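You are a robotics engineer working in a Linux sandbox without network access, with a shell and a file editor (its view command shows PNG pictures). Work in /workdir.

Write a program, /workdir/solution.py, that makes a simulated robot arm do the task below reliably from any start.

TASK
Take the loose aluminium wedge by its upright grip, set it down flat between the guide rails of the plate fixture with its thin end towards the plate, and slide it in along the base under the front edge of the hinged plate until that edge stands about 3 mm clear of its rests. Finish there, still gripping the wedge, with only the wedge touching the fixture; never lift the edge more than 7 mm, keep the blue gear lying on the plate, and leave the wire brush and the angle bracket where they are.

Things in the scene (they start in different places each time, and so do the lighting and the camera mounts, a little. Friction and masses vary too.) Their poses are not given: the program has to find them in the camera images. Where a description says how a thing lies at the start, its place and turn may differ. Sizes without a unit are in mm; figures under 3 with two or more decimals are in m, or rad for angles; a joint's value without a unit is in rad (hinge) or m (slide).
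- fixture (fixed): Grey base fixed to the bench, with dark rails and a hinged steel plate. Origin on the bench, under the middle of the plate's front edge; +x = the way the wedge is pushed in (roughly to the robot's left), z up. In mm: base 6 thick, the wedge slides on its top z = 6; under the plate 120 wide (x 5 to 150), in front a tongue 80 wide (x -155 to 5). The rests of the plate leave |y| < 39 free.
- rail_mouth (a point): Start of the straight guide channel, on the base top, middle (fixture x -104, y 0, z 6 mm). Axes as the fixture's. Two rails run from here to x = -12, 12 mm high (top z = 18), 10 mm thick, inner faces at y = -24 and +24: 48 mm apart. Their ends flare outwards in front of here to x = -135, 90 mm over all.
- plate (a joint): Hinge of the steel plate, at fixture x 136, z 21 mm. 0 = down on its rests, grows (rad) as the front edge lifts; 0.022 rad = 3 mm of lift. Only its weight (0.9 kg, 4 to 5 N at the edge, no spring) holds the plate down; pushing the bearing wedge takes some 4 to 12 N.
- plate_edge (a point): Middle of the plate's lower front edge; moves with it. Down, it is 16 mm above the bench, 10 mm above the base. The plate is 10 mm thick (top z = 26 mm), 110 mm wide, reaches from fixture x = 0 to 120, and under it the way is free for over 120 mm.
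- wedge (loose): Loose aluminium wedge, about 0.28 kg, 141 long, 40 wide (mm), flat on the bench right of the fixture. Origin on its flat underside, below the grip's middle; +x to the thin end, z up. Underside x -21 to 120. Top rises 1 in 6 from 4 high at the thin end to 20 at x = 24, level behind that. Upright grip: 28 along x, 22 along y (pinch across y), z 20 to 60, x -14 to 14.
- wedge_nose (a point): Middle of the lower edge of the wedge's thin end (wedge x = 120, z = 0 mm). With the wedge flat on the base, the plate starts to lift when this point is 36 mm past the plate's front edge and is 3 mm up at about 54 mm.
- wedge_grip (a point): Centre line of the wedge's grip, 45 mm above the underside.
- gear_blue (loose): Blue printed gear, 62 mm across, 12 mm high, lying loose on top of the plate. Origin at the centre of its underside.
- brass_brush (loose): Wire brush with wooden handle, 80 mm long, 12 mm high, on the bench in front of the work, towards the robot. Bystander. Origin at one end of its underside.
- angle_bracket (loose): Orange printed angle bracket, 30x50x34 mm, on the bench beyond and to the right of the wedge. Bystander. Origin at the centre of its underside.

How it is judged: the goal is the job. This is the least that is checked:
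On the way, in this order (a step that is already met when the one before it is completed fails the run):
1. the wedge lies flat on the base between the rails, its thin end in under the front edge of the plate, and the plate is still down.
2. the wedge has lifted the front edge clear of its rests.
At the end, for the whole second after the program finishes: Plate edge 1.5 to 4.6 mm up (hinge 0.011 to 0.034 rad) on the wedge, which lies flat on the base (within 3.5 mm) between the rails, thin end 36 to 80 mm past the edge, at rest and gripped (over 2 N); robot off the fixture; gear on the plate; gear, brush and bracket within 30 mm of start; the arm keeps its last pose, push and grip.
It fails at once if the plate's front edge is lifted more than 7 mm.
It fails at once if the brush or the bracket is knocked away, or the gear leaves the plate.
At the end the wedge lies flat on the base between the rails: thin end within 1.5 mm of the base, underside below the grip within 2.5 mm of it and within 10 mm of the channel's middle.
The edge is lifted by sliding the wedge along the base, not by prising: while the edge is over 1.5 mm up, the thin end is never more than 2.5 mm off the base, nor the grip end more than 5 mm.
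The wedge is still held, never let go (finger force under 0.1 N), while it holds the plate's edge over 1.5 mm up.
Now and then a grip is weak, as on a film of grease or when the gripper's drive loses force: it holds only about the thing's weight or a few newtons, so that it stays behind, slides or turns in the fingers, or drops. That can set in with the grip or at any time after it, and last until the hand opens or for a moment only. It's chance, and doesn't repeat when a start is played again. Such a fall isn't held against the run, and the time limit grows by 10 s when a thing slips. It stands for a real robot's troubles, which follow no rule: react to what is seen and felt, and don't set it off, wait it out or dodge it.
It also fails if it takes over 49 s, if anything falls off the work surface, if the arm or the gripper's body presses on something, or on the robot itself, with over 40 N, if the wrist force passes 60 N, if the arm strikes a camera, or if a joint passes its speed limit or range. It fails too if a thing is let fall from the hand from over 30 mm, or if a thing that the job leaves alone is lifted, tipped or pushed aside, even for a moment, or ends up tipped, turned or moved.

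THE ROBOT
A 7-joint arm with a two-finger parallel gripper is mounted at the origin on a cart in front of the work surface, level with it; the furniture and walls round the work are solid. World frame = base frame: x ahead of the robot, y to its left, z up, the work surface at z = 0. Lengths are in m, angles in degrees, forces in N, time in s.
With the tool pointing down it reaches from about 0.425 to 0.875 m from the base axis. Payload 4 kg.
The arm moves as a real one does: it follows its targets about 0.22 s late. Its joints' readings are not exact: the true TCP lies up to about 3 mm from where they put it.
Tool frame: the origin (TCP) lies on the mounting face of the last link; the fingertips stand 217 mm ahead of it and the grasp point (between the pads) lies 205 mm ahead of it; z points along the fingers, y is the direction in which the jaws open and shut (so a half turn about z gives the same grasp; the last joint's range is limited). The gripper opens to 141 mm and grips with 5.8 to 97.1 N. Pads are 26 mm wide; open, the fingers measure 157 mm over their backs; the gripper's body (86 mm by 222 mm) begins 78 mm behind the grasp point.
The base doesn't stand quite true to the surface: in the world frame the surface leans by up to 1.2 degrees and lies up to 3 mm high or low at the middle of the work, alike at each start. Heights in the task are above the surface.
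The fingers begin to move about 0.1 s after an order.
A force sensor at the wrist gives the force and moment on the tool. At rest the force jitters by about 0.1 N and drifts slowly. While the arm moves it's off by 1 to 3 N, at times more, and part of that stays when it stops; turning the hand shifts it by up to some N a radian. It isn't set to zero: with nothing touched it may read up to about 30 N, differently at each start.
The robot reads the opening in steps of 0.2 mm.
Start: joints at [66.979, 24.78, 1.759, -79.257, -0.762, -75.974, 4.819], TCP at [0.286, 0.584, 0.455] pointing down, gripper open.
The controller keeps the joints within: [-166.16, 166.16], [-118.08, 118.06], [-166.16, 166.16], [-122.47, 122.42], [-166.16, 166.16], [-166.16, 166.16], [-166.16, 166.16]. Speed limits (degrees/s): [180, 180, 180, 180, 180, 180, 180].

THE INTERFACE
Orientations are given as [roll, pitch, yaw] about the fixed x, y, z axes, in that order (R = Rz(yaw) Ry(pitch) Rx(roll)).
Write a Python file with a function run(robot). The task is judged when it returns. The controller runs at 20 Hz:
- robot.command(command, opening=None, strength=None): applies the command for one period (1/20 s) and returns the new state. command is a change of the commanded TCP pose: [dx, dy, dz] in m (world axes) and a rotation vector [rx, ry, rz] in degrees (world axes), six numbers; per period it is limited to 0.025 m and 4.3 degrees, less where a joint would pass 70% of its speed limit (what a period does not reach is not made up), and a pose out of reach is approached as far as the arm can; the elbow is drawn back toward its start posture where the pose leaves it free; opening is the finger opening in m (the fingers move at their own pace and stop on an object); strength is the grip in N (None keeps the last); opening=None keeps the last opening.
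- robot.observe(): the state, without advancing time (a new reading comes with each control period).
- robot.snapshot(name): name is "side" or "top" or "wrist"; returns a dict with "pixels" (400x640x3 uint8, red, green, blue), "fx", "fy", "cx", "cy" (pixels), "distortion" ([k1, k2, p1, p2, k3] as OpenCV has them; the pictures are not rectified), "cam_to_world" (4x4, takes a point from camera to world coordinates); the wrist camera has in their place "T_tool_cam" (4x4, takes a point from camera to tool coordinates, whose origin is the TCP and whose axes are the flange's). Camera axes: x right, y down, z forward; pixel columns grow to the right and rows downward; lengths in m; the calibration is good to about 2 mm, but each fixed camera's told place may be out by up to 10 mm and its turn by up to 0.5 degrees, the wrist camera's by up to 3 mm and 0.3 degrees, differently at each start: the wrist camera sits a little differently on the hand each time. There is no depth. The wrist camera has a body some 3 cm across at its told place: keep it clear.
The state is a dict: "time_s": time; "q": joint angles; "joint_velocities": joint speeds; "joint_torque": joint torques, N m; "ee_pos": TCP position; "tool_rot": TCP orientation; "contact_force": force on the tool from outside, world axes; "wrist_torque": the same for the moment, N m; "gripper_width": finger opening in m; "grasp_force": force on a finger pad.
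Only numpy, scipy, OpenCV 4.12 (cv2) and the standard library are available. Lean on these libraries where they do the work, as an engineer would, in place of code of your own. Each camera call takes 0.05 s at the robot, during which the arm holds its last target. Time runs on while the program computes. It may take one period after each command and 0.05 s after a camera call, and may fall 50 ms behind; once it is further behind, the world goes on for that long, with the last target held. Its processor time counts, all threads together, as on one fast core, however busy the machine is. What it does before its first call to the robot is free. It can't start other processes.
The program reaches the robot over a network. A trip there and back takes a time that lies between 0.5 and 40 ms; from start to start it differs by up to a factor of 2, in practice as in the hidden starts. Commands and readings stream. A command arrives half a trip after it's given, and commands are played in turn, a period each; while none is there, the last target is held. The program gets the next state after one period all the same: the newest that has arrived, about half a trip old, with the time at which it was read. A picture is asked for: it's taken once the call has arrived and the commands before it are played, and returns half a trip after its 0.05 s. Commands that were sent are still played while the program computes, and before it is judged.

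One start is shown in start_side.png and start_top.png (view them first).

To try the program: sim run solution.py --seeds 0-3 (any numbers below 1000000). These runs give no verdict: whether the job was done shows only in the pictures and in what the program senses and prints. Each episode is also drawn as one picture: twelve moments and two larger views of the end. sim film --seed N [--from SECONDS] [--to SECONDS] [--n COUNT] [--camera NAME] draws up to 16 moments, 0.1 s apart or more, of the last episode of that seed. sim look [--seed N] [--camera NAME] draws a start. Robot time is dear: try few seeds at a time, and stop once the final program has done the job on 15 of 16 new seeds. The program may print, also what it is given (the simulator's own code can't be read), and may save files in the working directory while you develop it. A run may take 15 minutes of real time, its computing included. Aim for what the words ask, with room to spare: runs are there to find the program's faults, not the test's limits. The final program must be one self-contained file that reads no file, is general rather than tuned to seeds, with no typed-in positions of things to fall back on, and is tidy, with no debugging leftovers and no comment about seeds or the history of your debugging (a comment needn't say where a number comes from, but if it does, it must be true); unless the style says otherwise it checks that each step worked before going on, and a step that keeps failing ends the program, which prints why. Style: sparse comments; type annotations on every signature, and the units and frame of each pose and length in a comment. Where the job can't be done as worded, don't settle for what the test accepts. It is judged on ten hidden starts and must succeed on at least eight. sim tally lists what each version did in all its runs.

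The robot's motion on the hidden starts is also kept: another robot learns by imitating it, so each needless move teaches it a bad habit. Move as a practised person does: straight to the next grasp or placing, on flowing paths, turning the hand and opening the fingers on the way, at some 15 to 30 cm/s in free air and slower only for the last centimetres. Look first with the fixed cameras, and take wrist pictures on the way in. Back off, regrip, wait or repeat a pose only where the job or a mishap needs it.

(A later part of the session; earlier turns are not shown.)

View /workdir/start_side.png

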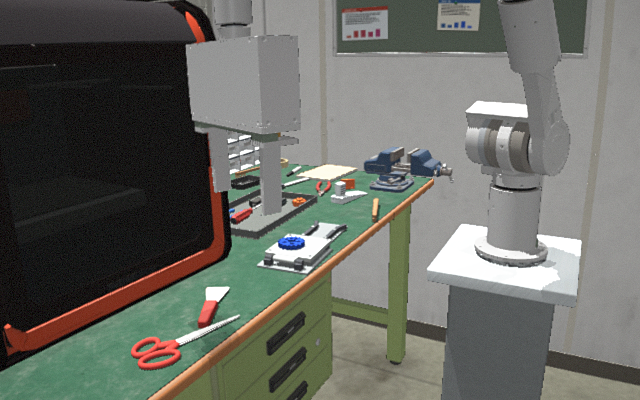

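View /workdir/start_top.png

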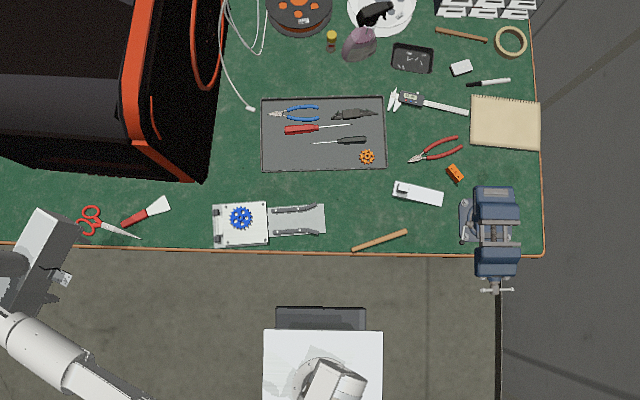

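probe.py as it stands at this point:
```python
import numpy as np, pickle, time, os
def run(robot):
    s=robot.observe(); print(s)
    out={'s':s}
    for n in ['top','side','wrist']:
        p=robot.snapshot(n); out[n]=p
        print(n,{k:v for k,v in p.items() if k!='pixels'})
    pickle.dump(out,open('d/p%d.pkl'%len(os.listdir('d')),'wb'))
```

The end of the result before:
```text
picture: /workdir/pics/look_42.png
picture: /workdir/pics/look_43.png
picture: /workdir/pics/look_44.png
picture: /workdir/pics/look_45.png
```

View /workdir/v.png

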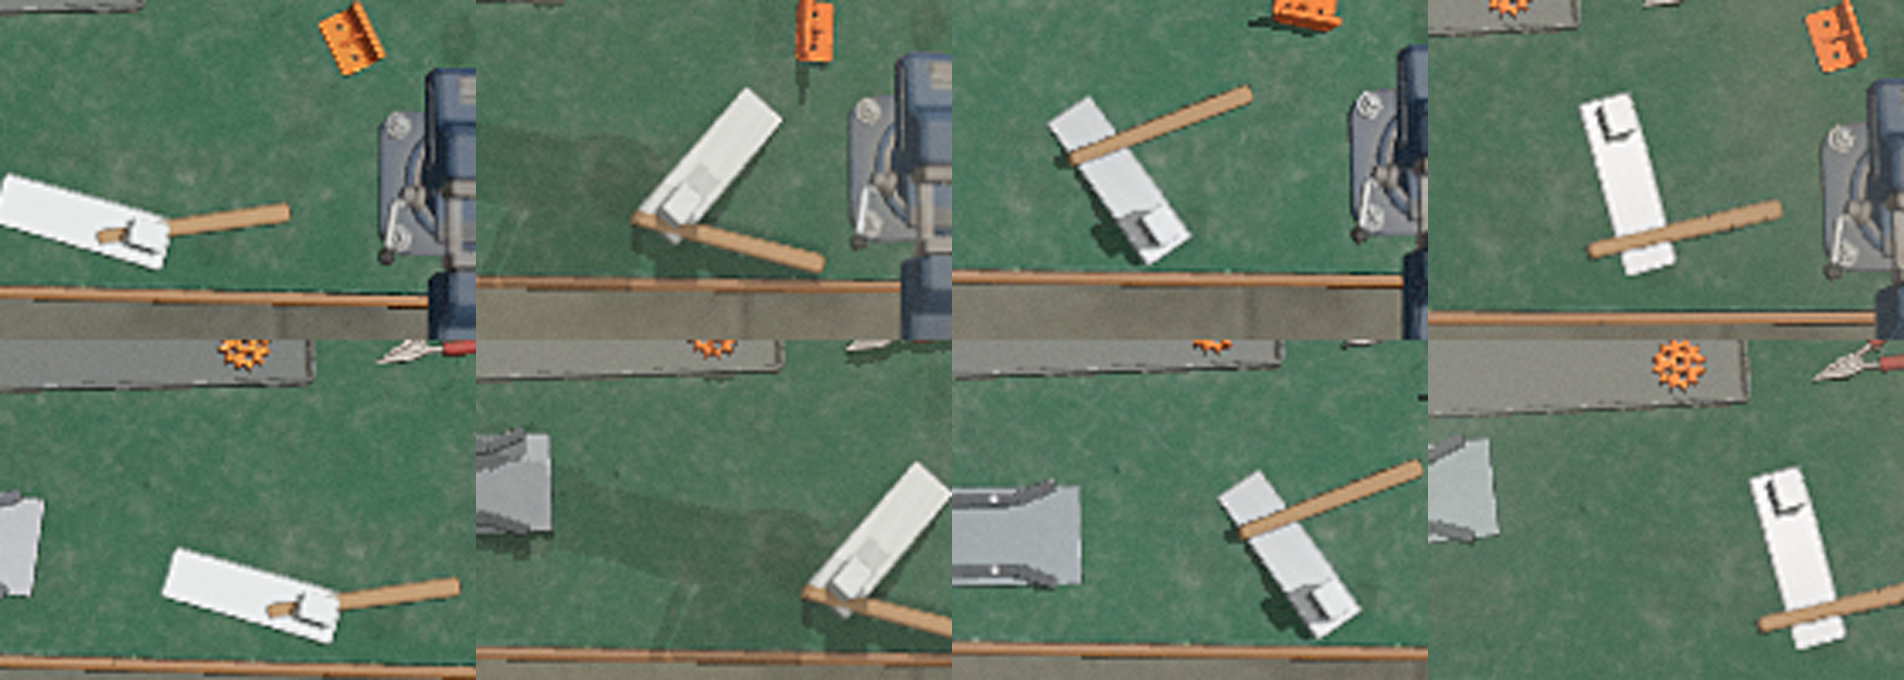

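```bash
cd /workdir; python3 -c "
import cv2,numpy as np,pickle
r=[]
for s in (42,43,44,45):
  b=cv2.imread(f'pics/look_{s}.png')[130:250,290:470]
  r.append(cv2.resize(b,None,fx=5,fy=5,interpolation=cv2.INTER_CUBIC))
cv2.imwrite('v.png',np.vstack([np.hstack(r[:2]),np.hstack(r[2:])]))
d=pickle.load(open('d/p0.pkl','rb'))
p=d['top']
K=np.array([[p['fx'],0,p['cx']],[0,p['fy'],p['cy']],[0,0,1]])
Ti=np.linalg.inv(p['cam_to_world'])
X,Y=np.meshgrid(np.arange(1.0,0.2,-.001),np.arange(.8,-.8,-.001),indexing='ij')
P=np.stack([X,Y,0*X],-1).reshape(-1,3)@Ti[:3,:3].T+Ti[:3,3]
uv=cv2.projectPoints(P,np.zeros(3),np.zeros(3),K,p['distortion'])[0].reshape(*X.shape,2).astype('f4')
im=cv2.remap(p['pixels'][...,::-1].copy(),uv,None,cv2.INTER_CUBIC)
for i in range(0,800,100): cv2.line(im,(0,i),(1600,i),(0,255,255)); cv2.putText(im,'%.1f'%(1-i/1000),(0,i+15),0,.5,(0,255,255))
for i in range(0,1600,100): cv2.line(im,(i,0),(i,800),(0,255,255)); cv2.putText(im,'%.1f'%(.8-i/1000),(i,790),0,.5,(0,255,255))
cv2.imwrite('v2.png',im)
"
```

View /workdir/v.png

View /workdir/v2.png

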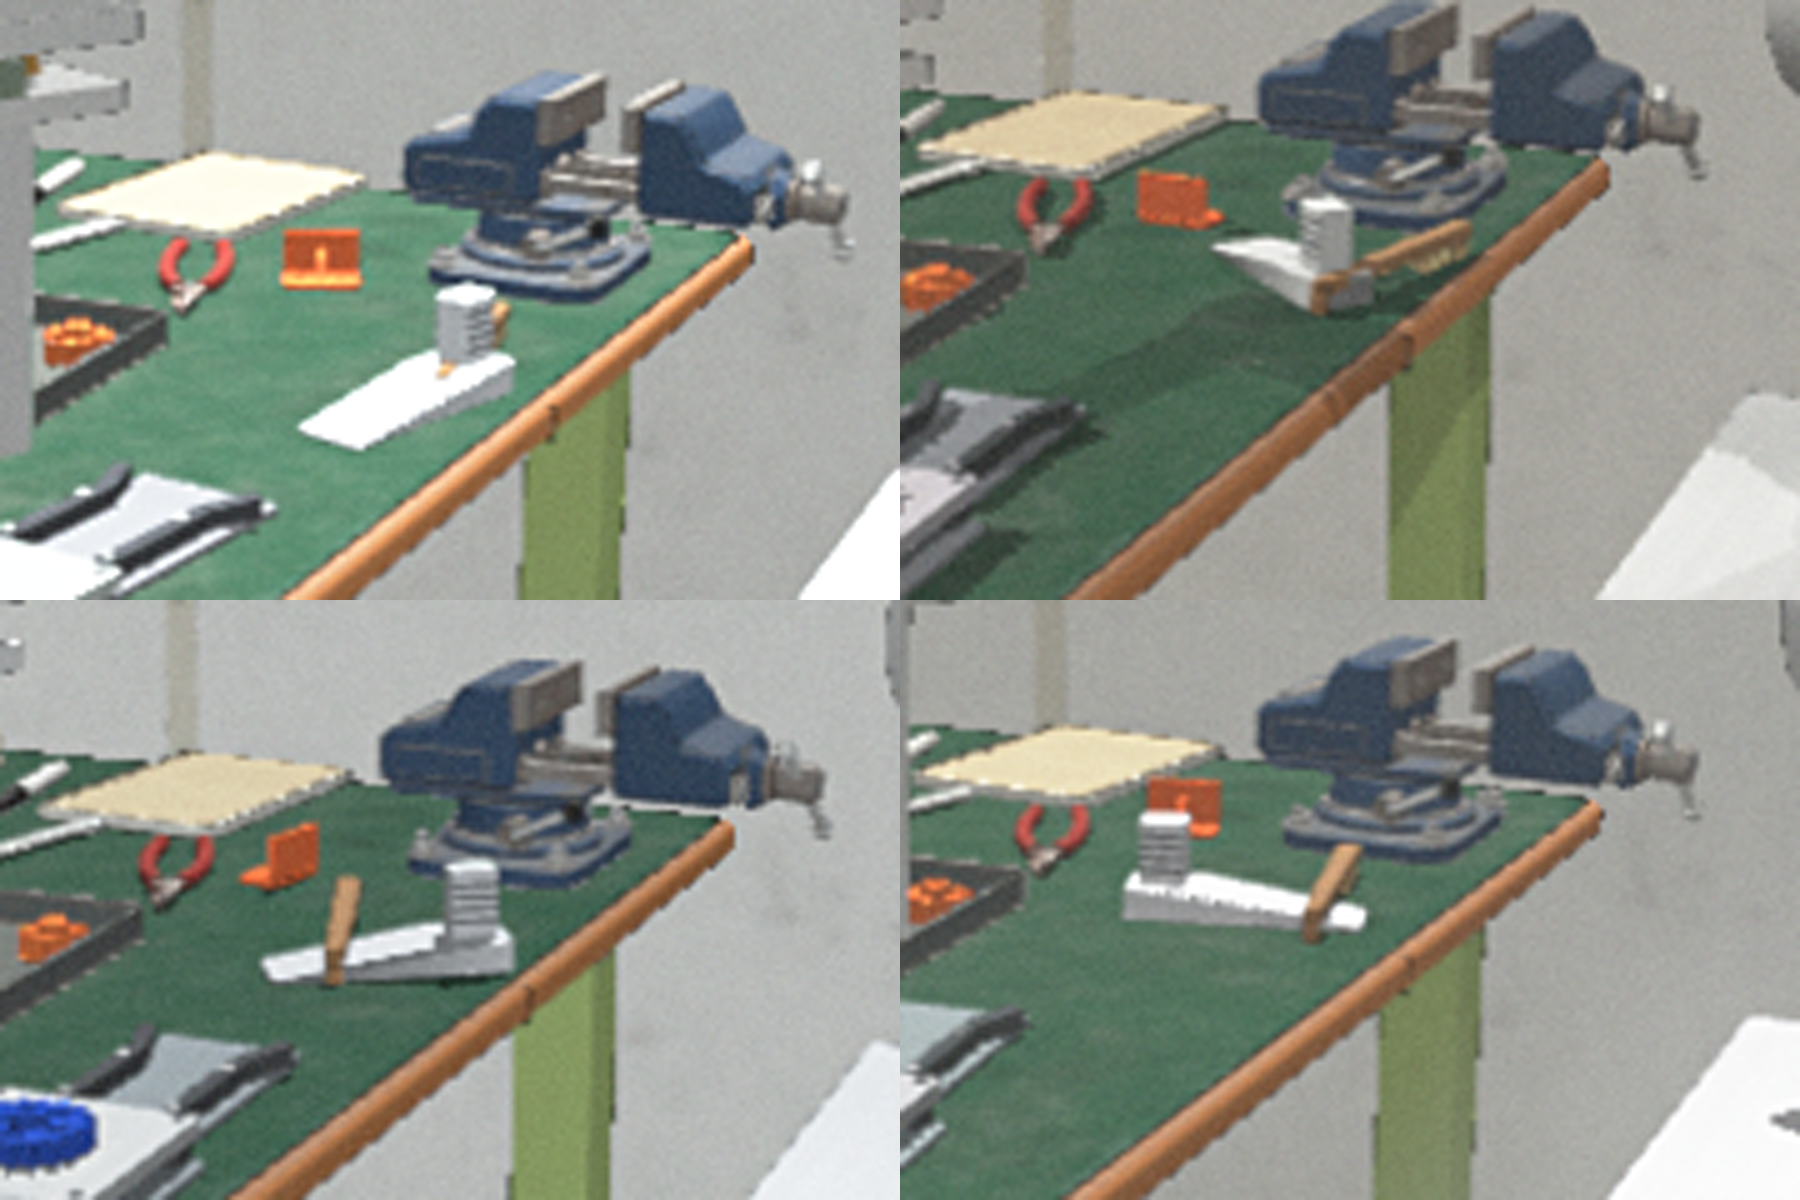

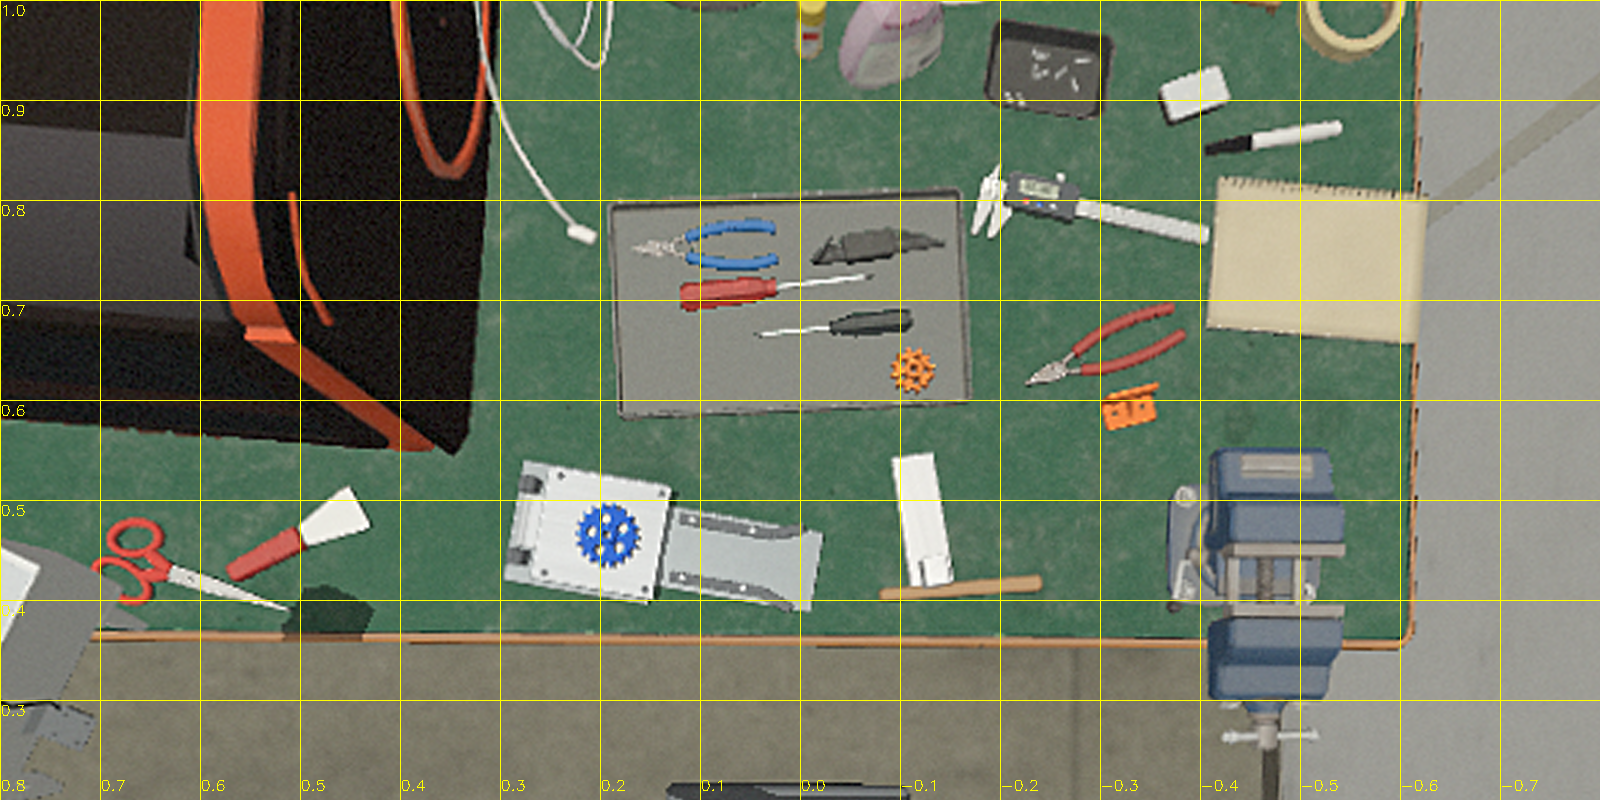

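```bash
cd /workdir; cat > coarse.py <<'E'
import cv2,numpy as np
from scipy.spatial.transform import Rotation as Rot
def project(shot,T,P):
    c=(P-T[:3,3])@T[:3,:3]
    n=c[...,:2]/c[...,2:]
    n=n*(1+shot['distortion'][0]*(n**2).sum(-1,keepdims=True))
    return n*[shot['fx'],shot['fy']]+[shot['cx'],shot['cy']]
CELL=.004
X0,X1,Y0,Y1=.30,.70,-.46,.44
def ortho(shot,z):
    X,Y=np.meshgrid(np.arange(X0,X1,CELL),np.arange(Y0,Y1,CELL),indexing='ij')
    uv=project(shot,shot['cam_to_world'],np.stack([X,Y,0*X+z],-1)).astype('f4')
    return cv2.remap(shot['pixels'],uv,None,cv2.INTER_LINEAR).astype('f4')
def match(img,fn,half,yaws):
    n=int(half/CELL); g=np.arange(-n,n+1)*CELL
    X,Y=np.meshgrid(g,g,indexing='ij'); best=(-9,)
    pad=cv2.copyMakeBorder(img,n,n,n,n,cv2.BORDER_CONSTANT,value=0)
    for a in yaws:
        c,s=np.cos(a),np.sin(a)
        t=fn(c*X+s*Y,-s*X+c*Y).astype('f4')
        r=cv2.matchTemplate(pad,t,cv2.TM_CCORR)
        _,m,_,(j,i)=cv2.minMaxLoc(r)
        if m>best[0]: best=(m,X0+i*CELL,Y0+j*CELL,a)
    return best
def box(x,y,x0,x1,w): return np.clip(np.minimum(np.minimum(x-x0,x1-x),w-abs(y))/CELL+.5,0,1)
def fixt(x,y):
    i=np.maximum(box(x,y,0,.15,.06),box(x,y,-.155,.005,.04)); o=np.maximum(box(x,y,-.016,.166,.076),box(x,y,-.171,.005,.056))-i
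    return i/i.sum()-o/o.sum()
def wed(x,y):
    i=box(x,y,-.0705,.0705,.02); o=box(x,y,-.083,.083,.032)-i
    return i/i.sum()-o/o.sum()
def find(top):
    im=ortho(top,.015); r,g,b=im.transpose(2,0,1)
    notgreen=np.clip(1-((g-(r+b)/2)/(g+10)-.08)/.12,0,1)
    f=match(notgreen,fixt,.18,np.radians(np.arange(60,121,3)))
    lo=im.min(2); hi=im.max(2)
    white=np.clip((lo/(hi+1)-.7)/.15,0,1)*np.clip((lo-90)/50,0,1)
    X,Y=np.meshgrid(np.arange(X0,X1,CELL),np.arange(Y0,Y1,CELL),indexing='ij')
    c,s=np.cos(f[3]),np.sin(f[3]); white*=1-box(c*(X-f[1])+s*(Y-f[2]),-s*(X-f[1])+c*(Y-f[2]),-.16,.16,.065).astype('f4')
    w=match(white,wed,.09,np.radians(np.arange(0,180,5)))
    return f,w
if __name__=='__main__':
    import pickle,time
    top=pickle.load(open('d/p0.pkl','rb'))['top']
    for s in range(1,42):
        top['pixels']=cv2.imread(f'tops/look_{s}.png')[...,::-1].copy()
        t=time.time(); f,w=find(top); print(s,np.round(f[:3],3),round(np.degrees(f[3])),np.round(w[:3],3),round(np.degrees(w[3])),round(time.time()-t,3))
E
python3 coarse.py
```

```text
1 [0.863 0.484 0.276] 99 [ 0.815  0.536 -0.244] 40 0.046
2 [0.889 0.48  0.252] 99 [ 0.874  0.452 -0.04 ] 75 0.045
3 [0.914 0.488 0.084] 93 [ 0.799  0.492 -0.168] 175 0.045
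4 [0.885 0.432 0.224] 93 [ 0.84   0.44  -0.048] 85 0.044
5 [0.873 0.5   0.208] 87 [ 0.826  0.52  -0.228] 80 0.044
6 [0.875 0.472 0.132] 87 [ 0.796  0.576 -0.272] 95 0.043
7 [0.866 0.488 0.108] 93 [ 0.785  0.508 -0.216] 45 0.043
8 [0.905 0.46  0.284] 96 [ 0.832  0.448 -0.124] 75 0.042
9 [0.893 0.48  0.188] 96 [ 0.852  0.492 -0.076] 120 0.042
10 [0.847 0.48  0.096] 84 [ 0.81   0.504 -0.136] 10 0.044
11 [0.894 0.464 0.164] 81 [ 0.843  0.444 -0.252] 50 0.043
12 [0.868 0.48  0.228] 81 [ 0.833  0.424 -0.092] 75 0.043
13 [0.8   0.524 0.208] 87 [ 0.863  0.532 -0.076] 125 0.044
14 [0.862 0.436 0.208] 99 [ 0.847  0.54  -0.264] 125 0.044
15 [0.827 0.5   0.208] 81 [ 0.838  0.5   -0.168] 130 0.043
16 [0.913 0.468 0.208] 87 [ 0.831  0.528 -0.224] 100 0.045
17 [0.841 0.476 0.076] 90 [ 0.764  0.524 -0.256] 150 0.043
18 [0.86  0.484 0.188] 81 [ 0.833  0.492 -0.224] 70 0.042
19 [0.811 0.48  0.224] 84 [ 0.792  0.484 -0.224] 95 0.043
20 [0.739 0.44  0.212] 90 [ 0.839  0.472 -0.252] 165 0.044
21 [0.825 0.492 0.204] 81 [ 0.84  0.46 -0.2 ] 165 0.043
22 [0.854 0.436 0.244] 93 [ 0.847  0.464 -0.072] 95 0.044
23 [0.861 0.516 0.216] 81 [ 0.857  0.448 -0.216] 80 0.041
24 [0.732 0.448 0.192] 90 [ 0.836  0.476 -0.184] 125 0.043
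25 [0.791 0.512 0.204] 93 [ 0.801  0.468 -0.216] 140 0.043
26 [0.885 0.476 0.116] 96 [ 0.831  0.488 -0.2  ] 110 0.042
27 [0.881 0.468 0.172] 87 [ 0.836  0.488 -0.136] 40 0.044
28 [0.812 0.504 0.24 ] 81 [ 0.804  0.508 -0.22 ] 15 0.043
29 [0.899 0.44  0.236] 87 [ 0.843  0.492 -0.064] 130 0.043
30 [0.88  0.468 0.16 ] 90 [ 0.772  0.456 -0.16 ] 35 0.042
31 [0.905 0.496 0.048] 90 [ 0.774  0.528 -0.236] 85 0.042
32 [0.896 0.44  0.26 ] 87 [ 0.822  0.464 -0.18 ] 130 0.042
33 [0.897 0.436 0.256] 87 [ 0.832  0.472 -0.124] 175 0.042
34 [0.867 0.484 0.14 ] 96 [ 0.806  0.496 -0.172] 70 0.043
35 [0.889 0.476 0.136] 99 [ 0.779  0.488 -0.212] 135 0.043
36 [0.867 0.44  0.084] 90 [ 0.797  0.48  -0.252] 55 0.043
37 [0.889 0.492 0.192] 93 [ 0.818  0.476 -0.2  ] 130 0.043
38 [0.877 0.476 0.064] 93 [ 0.779  0.46  -0.24 ] 150 0.043
39 [0.918 0.46  0.104] 87 [ 0.816  0.532 -0.236] 65 0.043
40 [0.823 0.5   0.184] 81 [ 0.773  0.468 -0.208] 115 0.044
41 [0.754 0.496 0.208] 96 [ 0.737  0.452 -0.188] 15 0.044
```

```bash
cd /workdir; (sed '/__main__/,$d' coarse.py; cat <<'E'
import pickle
def run(robot):
    log=[];shots=[]
    s=robot.observe()
    st={'p':s['ee_pos'].copy(),'R':Rot.from_euler('xyz',s['tool_rot'],degrees=True),'yaw':np.radians(s['tool_rot'][2]),'s':s}
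    def snap(n,tag):
        t0=robot.observe()['time_s']; p=robot.snapshot(n); p['s']=robot.observe(); p['t0']=t0; p['tag']=tag; p['name']=n; shots.append(p); return p
    def cmd(p,yaw,op=None):
        R=Rot.from_euler('xyz',[np.pi,0,yaw])
        d=np.r_[p-st['p'],(R*st['R'].inv()).as_rotvec(degrees=True)]
        st.update(p=p,R=R,yaw=yaw); st['s']=robot.command(d,opening=op); log.append((p,yaw,st['s']))
    def go(p,yaw,op=None,wait=10,every=0):
        p=np.array(p);p0,y0=st['p'],st['yaw']
        n=int(max(np.linalg.norm(p-p0)/.2,abs(yaw-y0)/np.radians(50),.5)*20)
        for i in range(1,n+1):
            u=i/n;u=u*u*(3-2*u); q=p0+(p-p0)*u
            r=np.hypot(*q[:2]); q[:2]*=max(r,.44)/r
            cmd(q,y0+(yaw-y0)*u,op)
            if every and i%every==0: snap('wrist','mov')
        for i in range(wait): cmd(q,yaw)
        snap('wrist','still')
    top=snap('top','start'); snap('side','start'); f,w=find(top)
    def F(x,y,z): return [f[1]+np.cos(f[3])*x-np.sin(f[3])*y,f[2]+np.sin(f[3])*x+np.cos(f[3])*y,z]
    go(F(-.05,0,.42),f[3],op=.06,every=10)
    go(F(-.05,0,.30),f[3]);go(F(-.13,0,.27),f[3])
    go(F(-.13,0,.40),f[3]);
    g=np.array([w[1]-.05*np.cos(w[3]),w[2]-.05*np.sin(w[3])])
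    go([*g,.42],w[3],every=8);go([*g,.31],w[3],every=5); go([*g,.31],w[3],op=.022)
    go([*g,.36],w[3]-np.pi,op=.06)
    go([*g,.36],np.radians(-205))
    print(st['s']['q'],st['s']['tool_rot'],st['s']['ee_pos'],g)
    pickle.dump((log,shots,f,w),open('d/probe1.pkl','wb'))
E
) > probe.py; sim run probe.py --seeds 7; python3 -c "
import cv2,numpy as np,pickle
log,shots,f,w=pickle.load(open('d/probe1.pkl','rb'))
print(len(shots),shots[3].keys())
for s in shots: print(s['tag'],s['t0'],s['s']['time_s'])
im=[s['pixels'][:290,:,::-1] for s in shots[2:]]
im+= [im[0]*0]*(-len(im)%3)
cv2.imwrite('v.png',np.vstack([np.hstack(im[i:i+3]) for i in range(0,len(im),3)]))
"
```

View /workdir/v.png

```text
seed 7: ran (18.88 s)
  peaks (forces smoothed over 0.04 s; joint_speed as a share of its limit): {'wrist_N': 2.58, 'joint_speed': 0.4}
  printed:
    [ -2.53565414  25.57721475 -33.70688634 -98.39653416  16.28401007
     -60.84452932 163.16563145] [1.79699718e+02 1.01920663e-01 1.55176483e+02] [ 0.4442006  -0.28770637  0.36045752] [ 0.44464466 -0.28735534]
seed 7 drawn, picture: /workdir/pics/film_2_7.png
1 run
20 dict_keys(['pixels', 'fx', 'fy', 'cx', 'cy', 'distortion', 'T_tool_cam', 's', 't0', 'tag', 'name'])
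start 0.0 0.0583
start 0.0583 0.1167
mov 0.6167 0.6833
mov 1.1833 1.2417
mov 1.7417 1.8
mov 2.3 2.3583
mov 2.8583 2.9167
still 3.8667 3.9333
still 5.0333 5.1
still 6.1 6.1667
still 7.3167 7.375
mov 7.775 7.8333
mov 8.2333 8.2917
still 9.1417 9.2
mov 9.45 9.5167
mov 9.7667 9.8333
still 10.3333 10.4
still 11.4 11.4667
still 15.5667 15.625
still 17.525 17.5833
```

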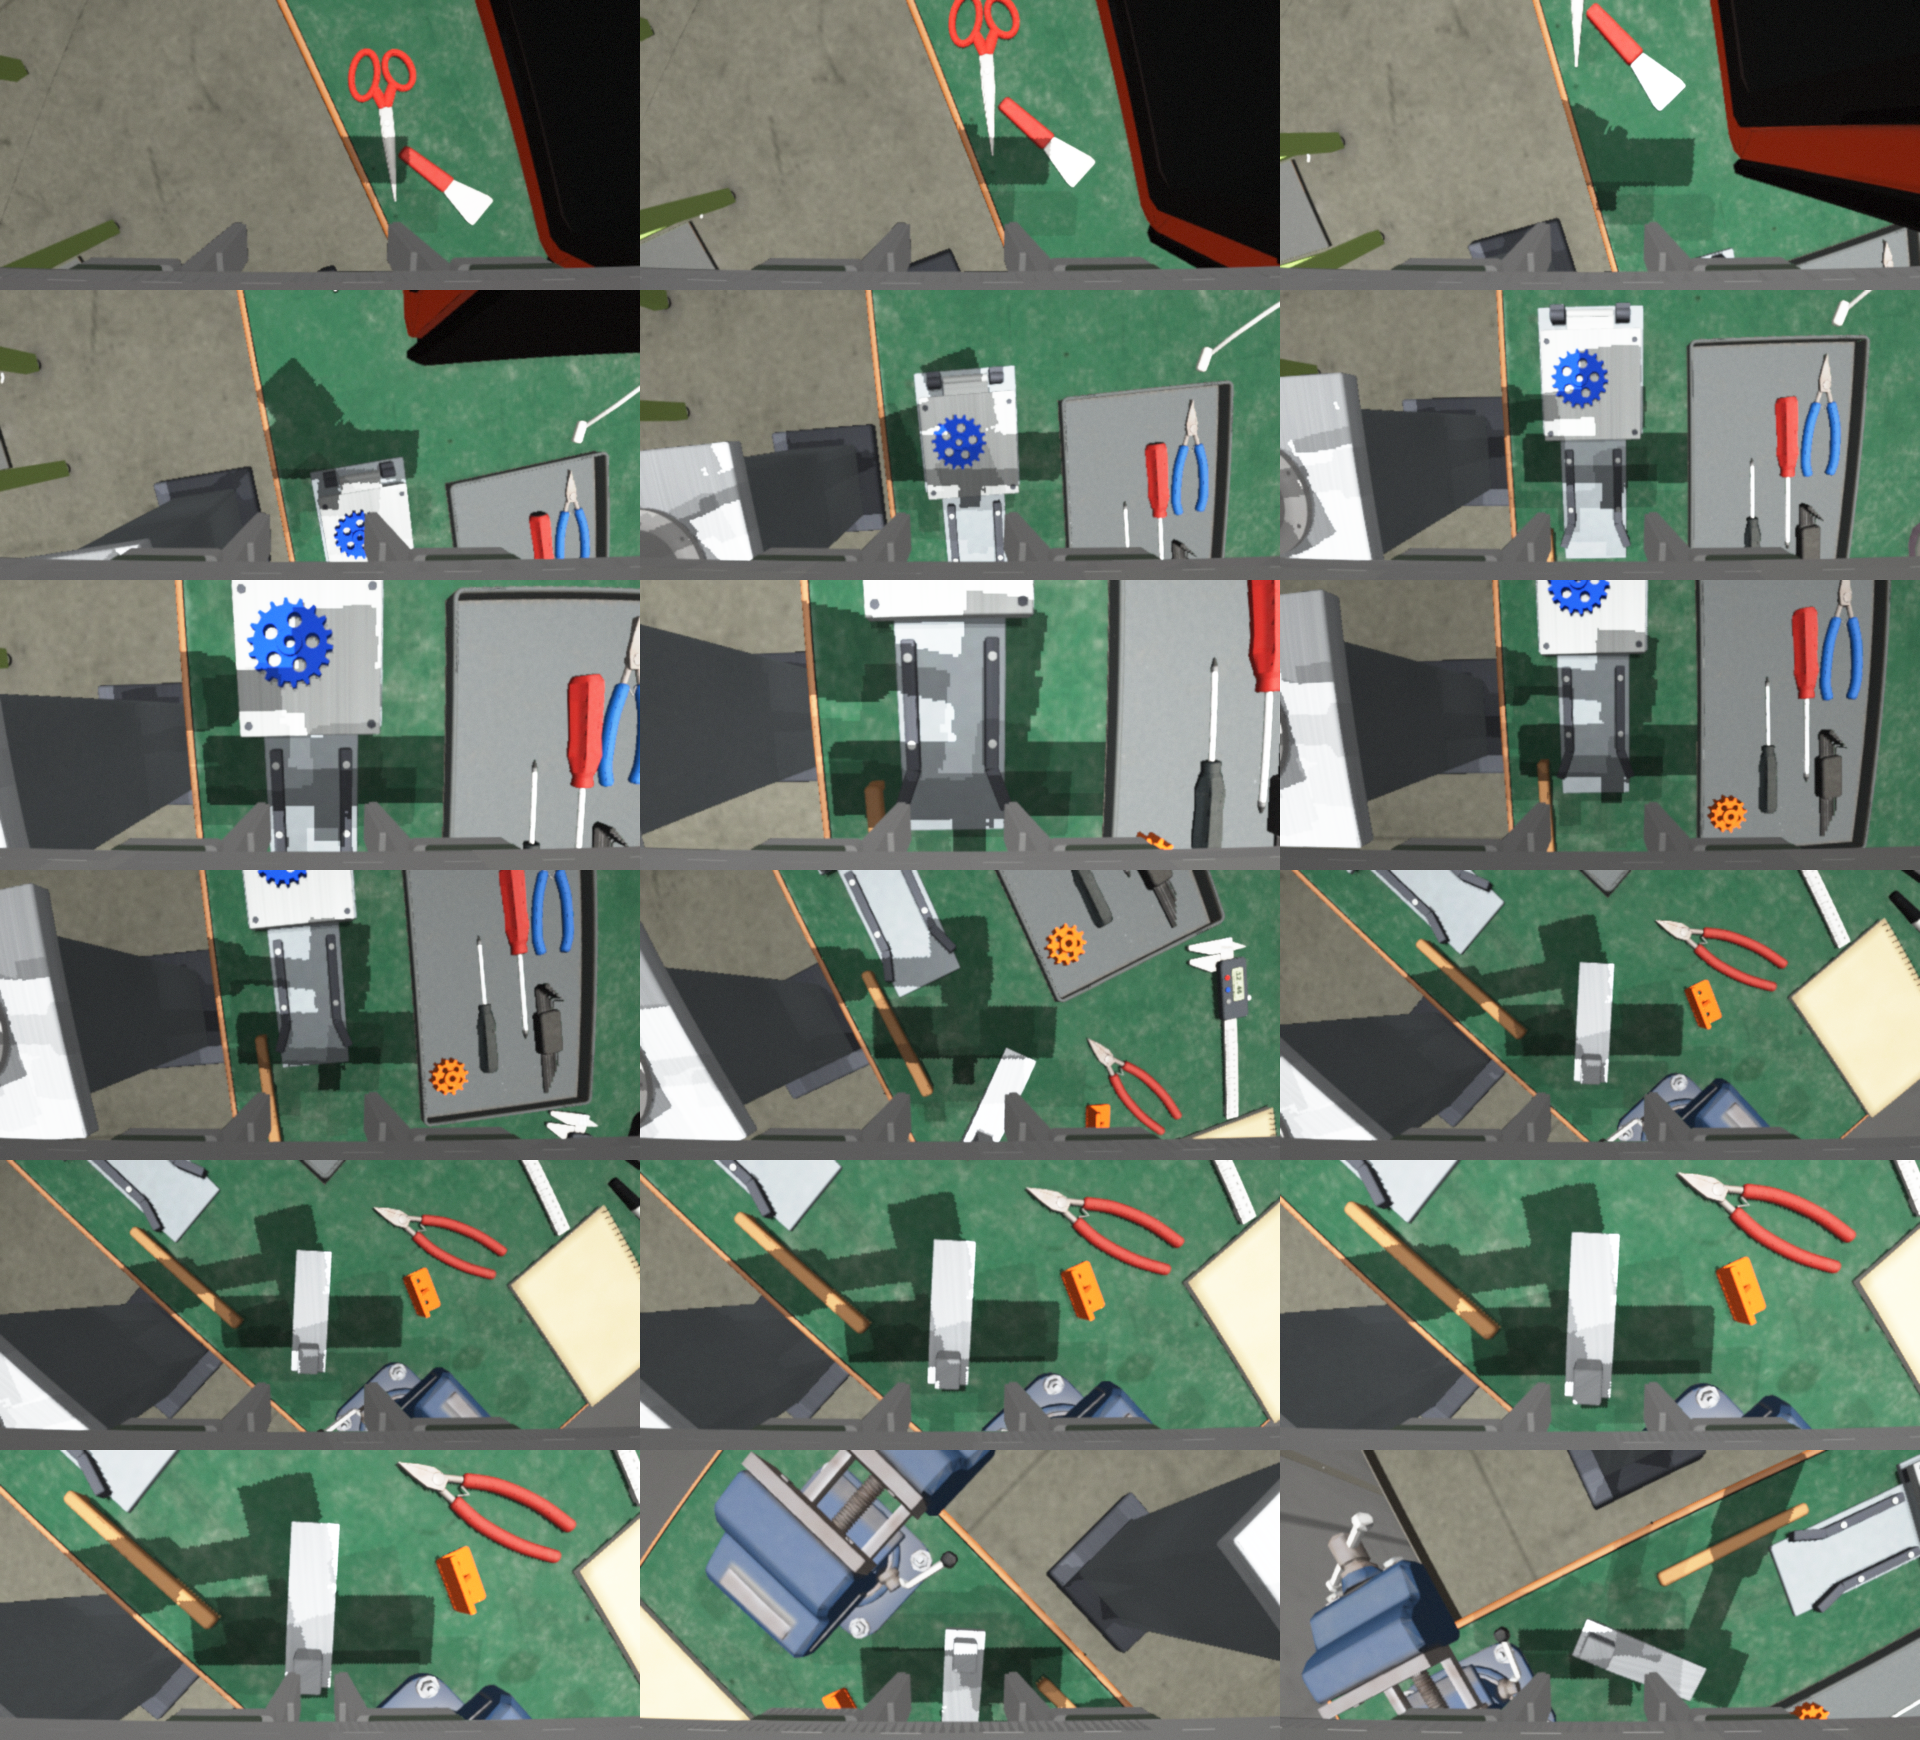

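```bash
cd /workdir; python3 -c "
import cv2,numpy as np,pickle
log,shots,f,w=pickle.load(open('d/probe1.pkl','rb'))
im=[cv2.resize(shots[i]['pixels'][:285,220:420,::-1],None,fx=3.1,fy=3.1,interpolation=cv2.INTER_CUBIC) for i in (8,9,17,7,18,16)]
cv2.imwrite('v.png',np.vstack([np.hstack(im[:3]),np.hstack(im[3:])]))
np.set_printoptions(precision=3,suppress=True,linewidth=200)
for p,y,s in log[60:190:2]: print('%.2f'%s['time_s'],(s['ee_pos']-p)*1e3,s['tool_rot'],s['contact_force'],s['wrist_torque'],'%.0f'%s['q'][3])
"; python3 -c "import matplotlib"
```

View /workdir/v.png

```text
3.47 [-3.411  0.038  1.468] [179.637   0.087  89.62 ] [ 0.714 -5.144  0.587] [-0.159  0.002  0.015] -106
3.57 [-1.845 -1.394  0.984] [179.67    0.083  89.825] [ 0.631 -3.715  0.456] [-0.091  0.009  0.031] -106
3.67 [-1.015 -1.07   0.619] [179.701   0.038  89.969] [ 0.49  -3.928  0.273] [-0.077  0.029  0.03 ] -106
3.77 [-0.528 -0.497  0.372] [179.726  -0.009  90.049] [ 0.578 -3.878  0.241] [-0.063  0.015  0.032] -106
3.87 [-0.02   0.001  0.226] [179.739   0.042  90.191] [ 0.489 -3.975  0.286] [-0.07   0.022  0.022] -106
4.03 [0.699 0.704 8.928] [179.753   0.109  90.257] [ 0.675 -3.894  0.443] [-0.07   0.047  0.022] -106
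4.13 [ 1.274  1.042 30.275] [179.497   0.078  90.3  ] [ 0.505 -4.526  1.575] [-0.06  -0.014  0.03 ] -106
4.23 [ 1.062  1.854 49.72 ] [179.352   0.142  90.433] [ 0.575 -3.862  2.039] [-0.056  0.041  0.036] -107
4.33 [ 1.21   1.503 58.889] [179.381   0.167  90.421] [ 0.873 -4.045  1.268] [-0.09   0.02   0.023] -109
4.43 [ 1.476  1.594 55.467] [179.434   0.157  90.424] [ 1.872 -3.902  1.067] [-0.063  0.016  0.02 ] -110
4.53 [ 1.477  1.649 38.325] [179.51    0.158  90.425] [ 0.432 -3.833 -0.294] [-0.047  0.035  0.017] -112
4.63 [ 1.095  1.549 18.204] [179.601   0.172  90.411] [ 0.139 -3.496 -1.364] [-0.062  0.03   0.029] -113
4.73 [0.747 1.174 7.829] [179.619   0.168  90.369] [ 0.75  -4.01   0.207] [-0.067  0.03   0.022] -114
4.83 [0.512 0.701 3.642] [179.609   0.143  90.3  ] [ 0.533 -3.921  0.49 ] [-0.048  0.033  0.014] -114
4.93 [0.33  0.227 2.005] [179.615   0.127  90.23 ] [ 0.525 -4.304  0.465] [-0.063  0.015  0.018] -114
5.03 [ 0.183 -0.117  1.279] [179.638   0.118  90.18 ] [ 0.729 -4.02   0.726] [-0.071  0.021  0.023] -114
5.20 [0.01  7.871 3.849] [179.678   0.113  90.138] [ 0.618 -4.015  0.834] [-0.075  0.022  0.021] -115
5.30 [ 0.094 25.973 10.34 ] [179.673   0.077  90.214] [ 0.377 -3.562  0.818] [0.019 0.023 0.033] -115
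5.40 [ 0.408 41.489 15.403] [179.684   0.02   90.389] [ 1.029 -2.622  0.441] [0.076 0.02  0.031] -115
5.50 [ 0.717 44.501 16.367] [179.703   0.025  90.399] [ 0.824 -3.122  1.093] [-0.007  0.012  0.035] -115
5.60 [ 0.788 32.255 11.898] [179.735   0.055  90.314] [ 1.056 -4.155 -0.823] [-0.087  0.026  0.024] -115
5.70 [ 0.364 12.61   5.477] [179.767   0.063  89.9  ] [ 1.313 -4.546 -1.09 ] [-0.075  0.007  0.031] -115
5.80 [-0.425  2.375  2.221] [179.841   0.119  89.713] [ 0.228 -4.113  0.099] [-0.064  0.036  0.033] -115
5.90 [-0.157  0.414  0.983] [179.769   0.07   89.911] [ 0.791 -4.006  0.486] [-0.071  0.01   0.032] -115
6.00 [-0.059 -0.262  0.594] [179.74    0.073  90.022] [ 0.713 -3.985  0.518] [-0.066  0.015  0.028] -115
6.10 [0.033 0.2   0.475] [179.725   0.075  90.148] [ 0.532 -4.179  0.736] [-0.065  0.024  0.026] -115
6.27 [ 0.217  1.741 -7.818] [179.715   0.094  90.377] [ 0.642 -3.942  0.77 ] [-0.071  0.02   0.045] -115
6.37 [ -0.033   1.777 -28.679] [179.792   0.093  90.383] [ 2.167 -4.095 -0.444] [-0.088 -0.127  0.04 ] -115
6.47 [ -2.527   0.212 -48.842] [-179.525    0.014   90.089] [-0.136 -3.369 -1.664] [-0.052  0.096  0.027] -115
6.57 [ -1.85   -1.778 -59.506] [-179.685    0.037   89.873] [ 0.474 -3.777 -0.285] [-0.08   0.011  0.009] -114
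6.67 [ -0.83   -2.903 -59.707] [-179.951    0.06    89.763] [ 0.596 -4.244  1.001] [-0.113 -0.004  0.028] -112
6.77 [ -0.338  -2.224 -48.256] [179.984   0.036  89.851] [ 0.904 -4.758  1.012] [-0.076  0.013  0.032] -111
6.87 [  0.016  -0.472 -27.021] [179.893   0.04   90.084] [ 0.607 -4.37   1.849] [-0.092  0.005  0.034] -109
6.97 [ -0.458  -1.308 -12.081] [179.834   0.069  90.019] [ 0.129 -4.392  2.362] [-0.101  0.021  0.022] -108
7.07 [-0.895 -2.352 -5.355] [179.872   0.1    89.882] [ 0.324 -4.317  0.986] [-0.084  0.026  0.02 ] -108
7.17 [-0.754 -1.732 -2.509] [179.863   0.099  89.951] [ 0.669 -4.035  0.578] [-0.057  0.013  0.021] -108
7.27 [-0.439 -0.503 -1.193] [179.831   0.102  90.105] [ 0.869 -3.999  0.742] [-0.074  0.004  0.032] -107
7.42 [ 0.063  2.326 -0.365] [179.775   0.089  90.294] [ 0.673 -3.98   0.48 ] [-0.056  0.018  0.021] -107
7.53 [ 0.822 10.951 -0.85 ] [179.751   0.099  90.177] [ 0.706 -3.649  0.551] [-0.028  0.012  0.033] -107
7.62 [ 2.059 24.764 -1.925] [179.745   0.09   89.518] [ 1.151 -3.071  0.075] [-0.03   0.015  0.022] -107
7.72 [ 3.504 39.224 -2.302] [179.646   0.118  87.875] [ 1.558 -2.625 -0.584] [ 0.08  -0.01   0.028] -107
7.88 [ 3.165 37.296 -1.17 ] [179.519   0.131  82.326] [ 1.024 -3.705  1.079] [-0.105  0.019  0.019] -106
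7.98 [ 3.356 46.416 -2.671] [179.581   0.126  78.548] [ 0.453 -4.7    1.231] [-0.095  0.014  0.011] -106
8.08 [ 4.408 57.285 -3.852] [179.83    0.119  74.595] [ 0.311 -3.703  0.668] [-0.068  0.022  0.011] -105
8.18 [ 5.353 60.963 -4.235] [179.89    0.084  69.629] [ 0.951 -3.777 -0.41 ] [-0.073 -0.014 -0.001] -104
8.34 [ 3.719 41.61  -2.549] [179.849   0.134  60.901] [ 1.911 -4.967 -0.681] [-0.089 -0.014 -0.024] -101
8.44 [ 1.795 37.488 -2.388] [179.627   0.202  56.355] [ 0.002 -5.792  0.476] [-0.288  0.101 -0.034] -100
8.54 [ 1.652 34.218 -2.122] [179.939   0.162  52.746] [ 0.049 -4.07  -0.049] [-0.082  0.007 -0.021] -99
8.64 [ 1.849 23.035 -0.98 ] [179.824   0.142  49.479] [ 2.019 -4.026  0.647] [-0.049 -0.046 -0.009] -98
8.74 [0.134 8.41  0.148] [179.596   0.127  46.84 ] [ 2.085 -5.475  0.074] [-0.131 -0.064 -0.019] -97
8.84 [-3.347 -1.163  0.72 ] [179.641   0.181  45.079] [-0.509 -7.839  0.7  ] [-0.359  0.175 -0.036] -97
8.94 [-1.593 -0.777  0.389] [179.765   0.032  44.874] [ 1.102 -4.999  0.774] [-0.081 -0.012 -0.02 ] -97
9.04 [ 0.625  0.798 -0.267] [179.824   0.092  45.127] [ 1.394 -4.978  0.654] [-0.102 -0.013 -0.022] -97
9.14 [ 2.278  1.605 -0.972] [179.886   0.129  45.298] [ 1.868 -4.81  -0.299] [-0.073 -0.035 -0.017] -97
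9.30 [ 2.028  0.18  11.866] [179.727   0.141  45.229] [ 1.305 -5.058  0.916] [-0.094 -0.019 -0.029] -97
9.40 [ 1.319 -0.297 36.788] [179.624   0.097  45.183] [ 1.257 -4.959  1.354] [-0.095 -0.024 -0.027] -97
9.57 [-0.273 -0.709 44.584] [179.562   0.136  45.107] [ 1.337 -4.492 -0.358] [-0.1   -0.008 -0.028] -99
9.67 [-0.544 -0.469 53.776] [179.68    0.146  45.119] [ 0.976 -4.23   1.877] [-0.077  0.013 -0.03 ] -101
9.77 [-0.056 -0.694 42.827] [179.605   0.128  45.128] [ 1.801 -5.138 -0.091] [-0.093 -0.033 -0.021] -102
9.93 [-0.448 -0.374 12.728] [179.776   0.165  45.125] [ 1.603 -5.689 -0.887] [-0.072 -0.01  -0.024] -104
10.03 [-0.408 -0.477  5.98 ] [179.733   0.139  45.12 ] [ 1.133 -4.707 -0.096] [-0.092 -0.031 -0.033] -104
10.13 [-0.18  -0.412  3.126] [179.695   0.056  45.147] [ 1.433 -4.767  0.065] [-0.083 -0.012 -0.016] -105
10.23 [-0.04  -0.268  1.746] [179.706   0.012  45.097] [ 1.369 -4.604  0.231] [-0.085 -0.015 -0.032] -105
10.33 [-0.01  -0.384  0.803] [179.74    0.065  45.103] [ 1.256 -5.03   0.332] [-0.086 -0.016 -0.026] -105
10.50 [ 0.044 -0.477 -0.489] [179.833   0.143  45.11 ] [ 1.332 -4.852  0.617] [-0.091 -0.025 -0.021] -105
Traceback (most recent call last):
  File "<string>", line 1, in <module>
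    import matplotlib
ModuleNotFoundError: No module named 'matplotlib'
```

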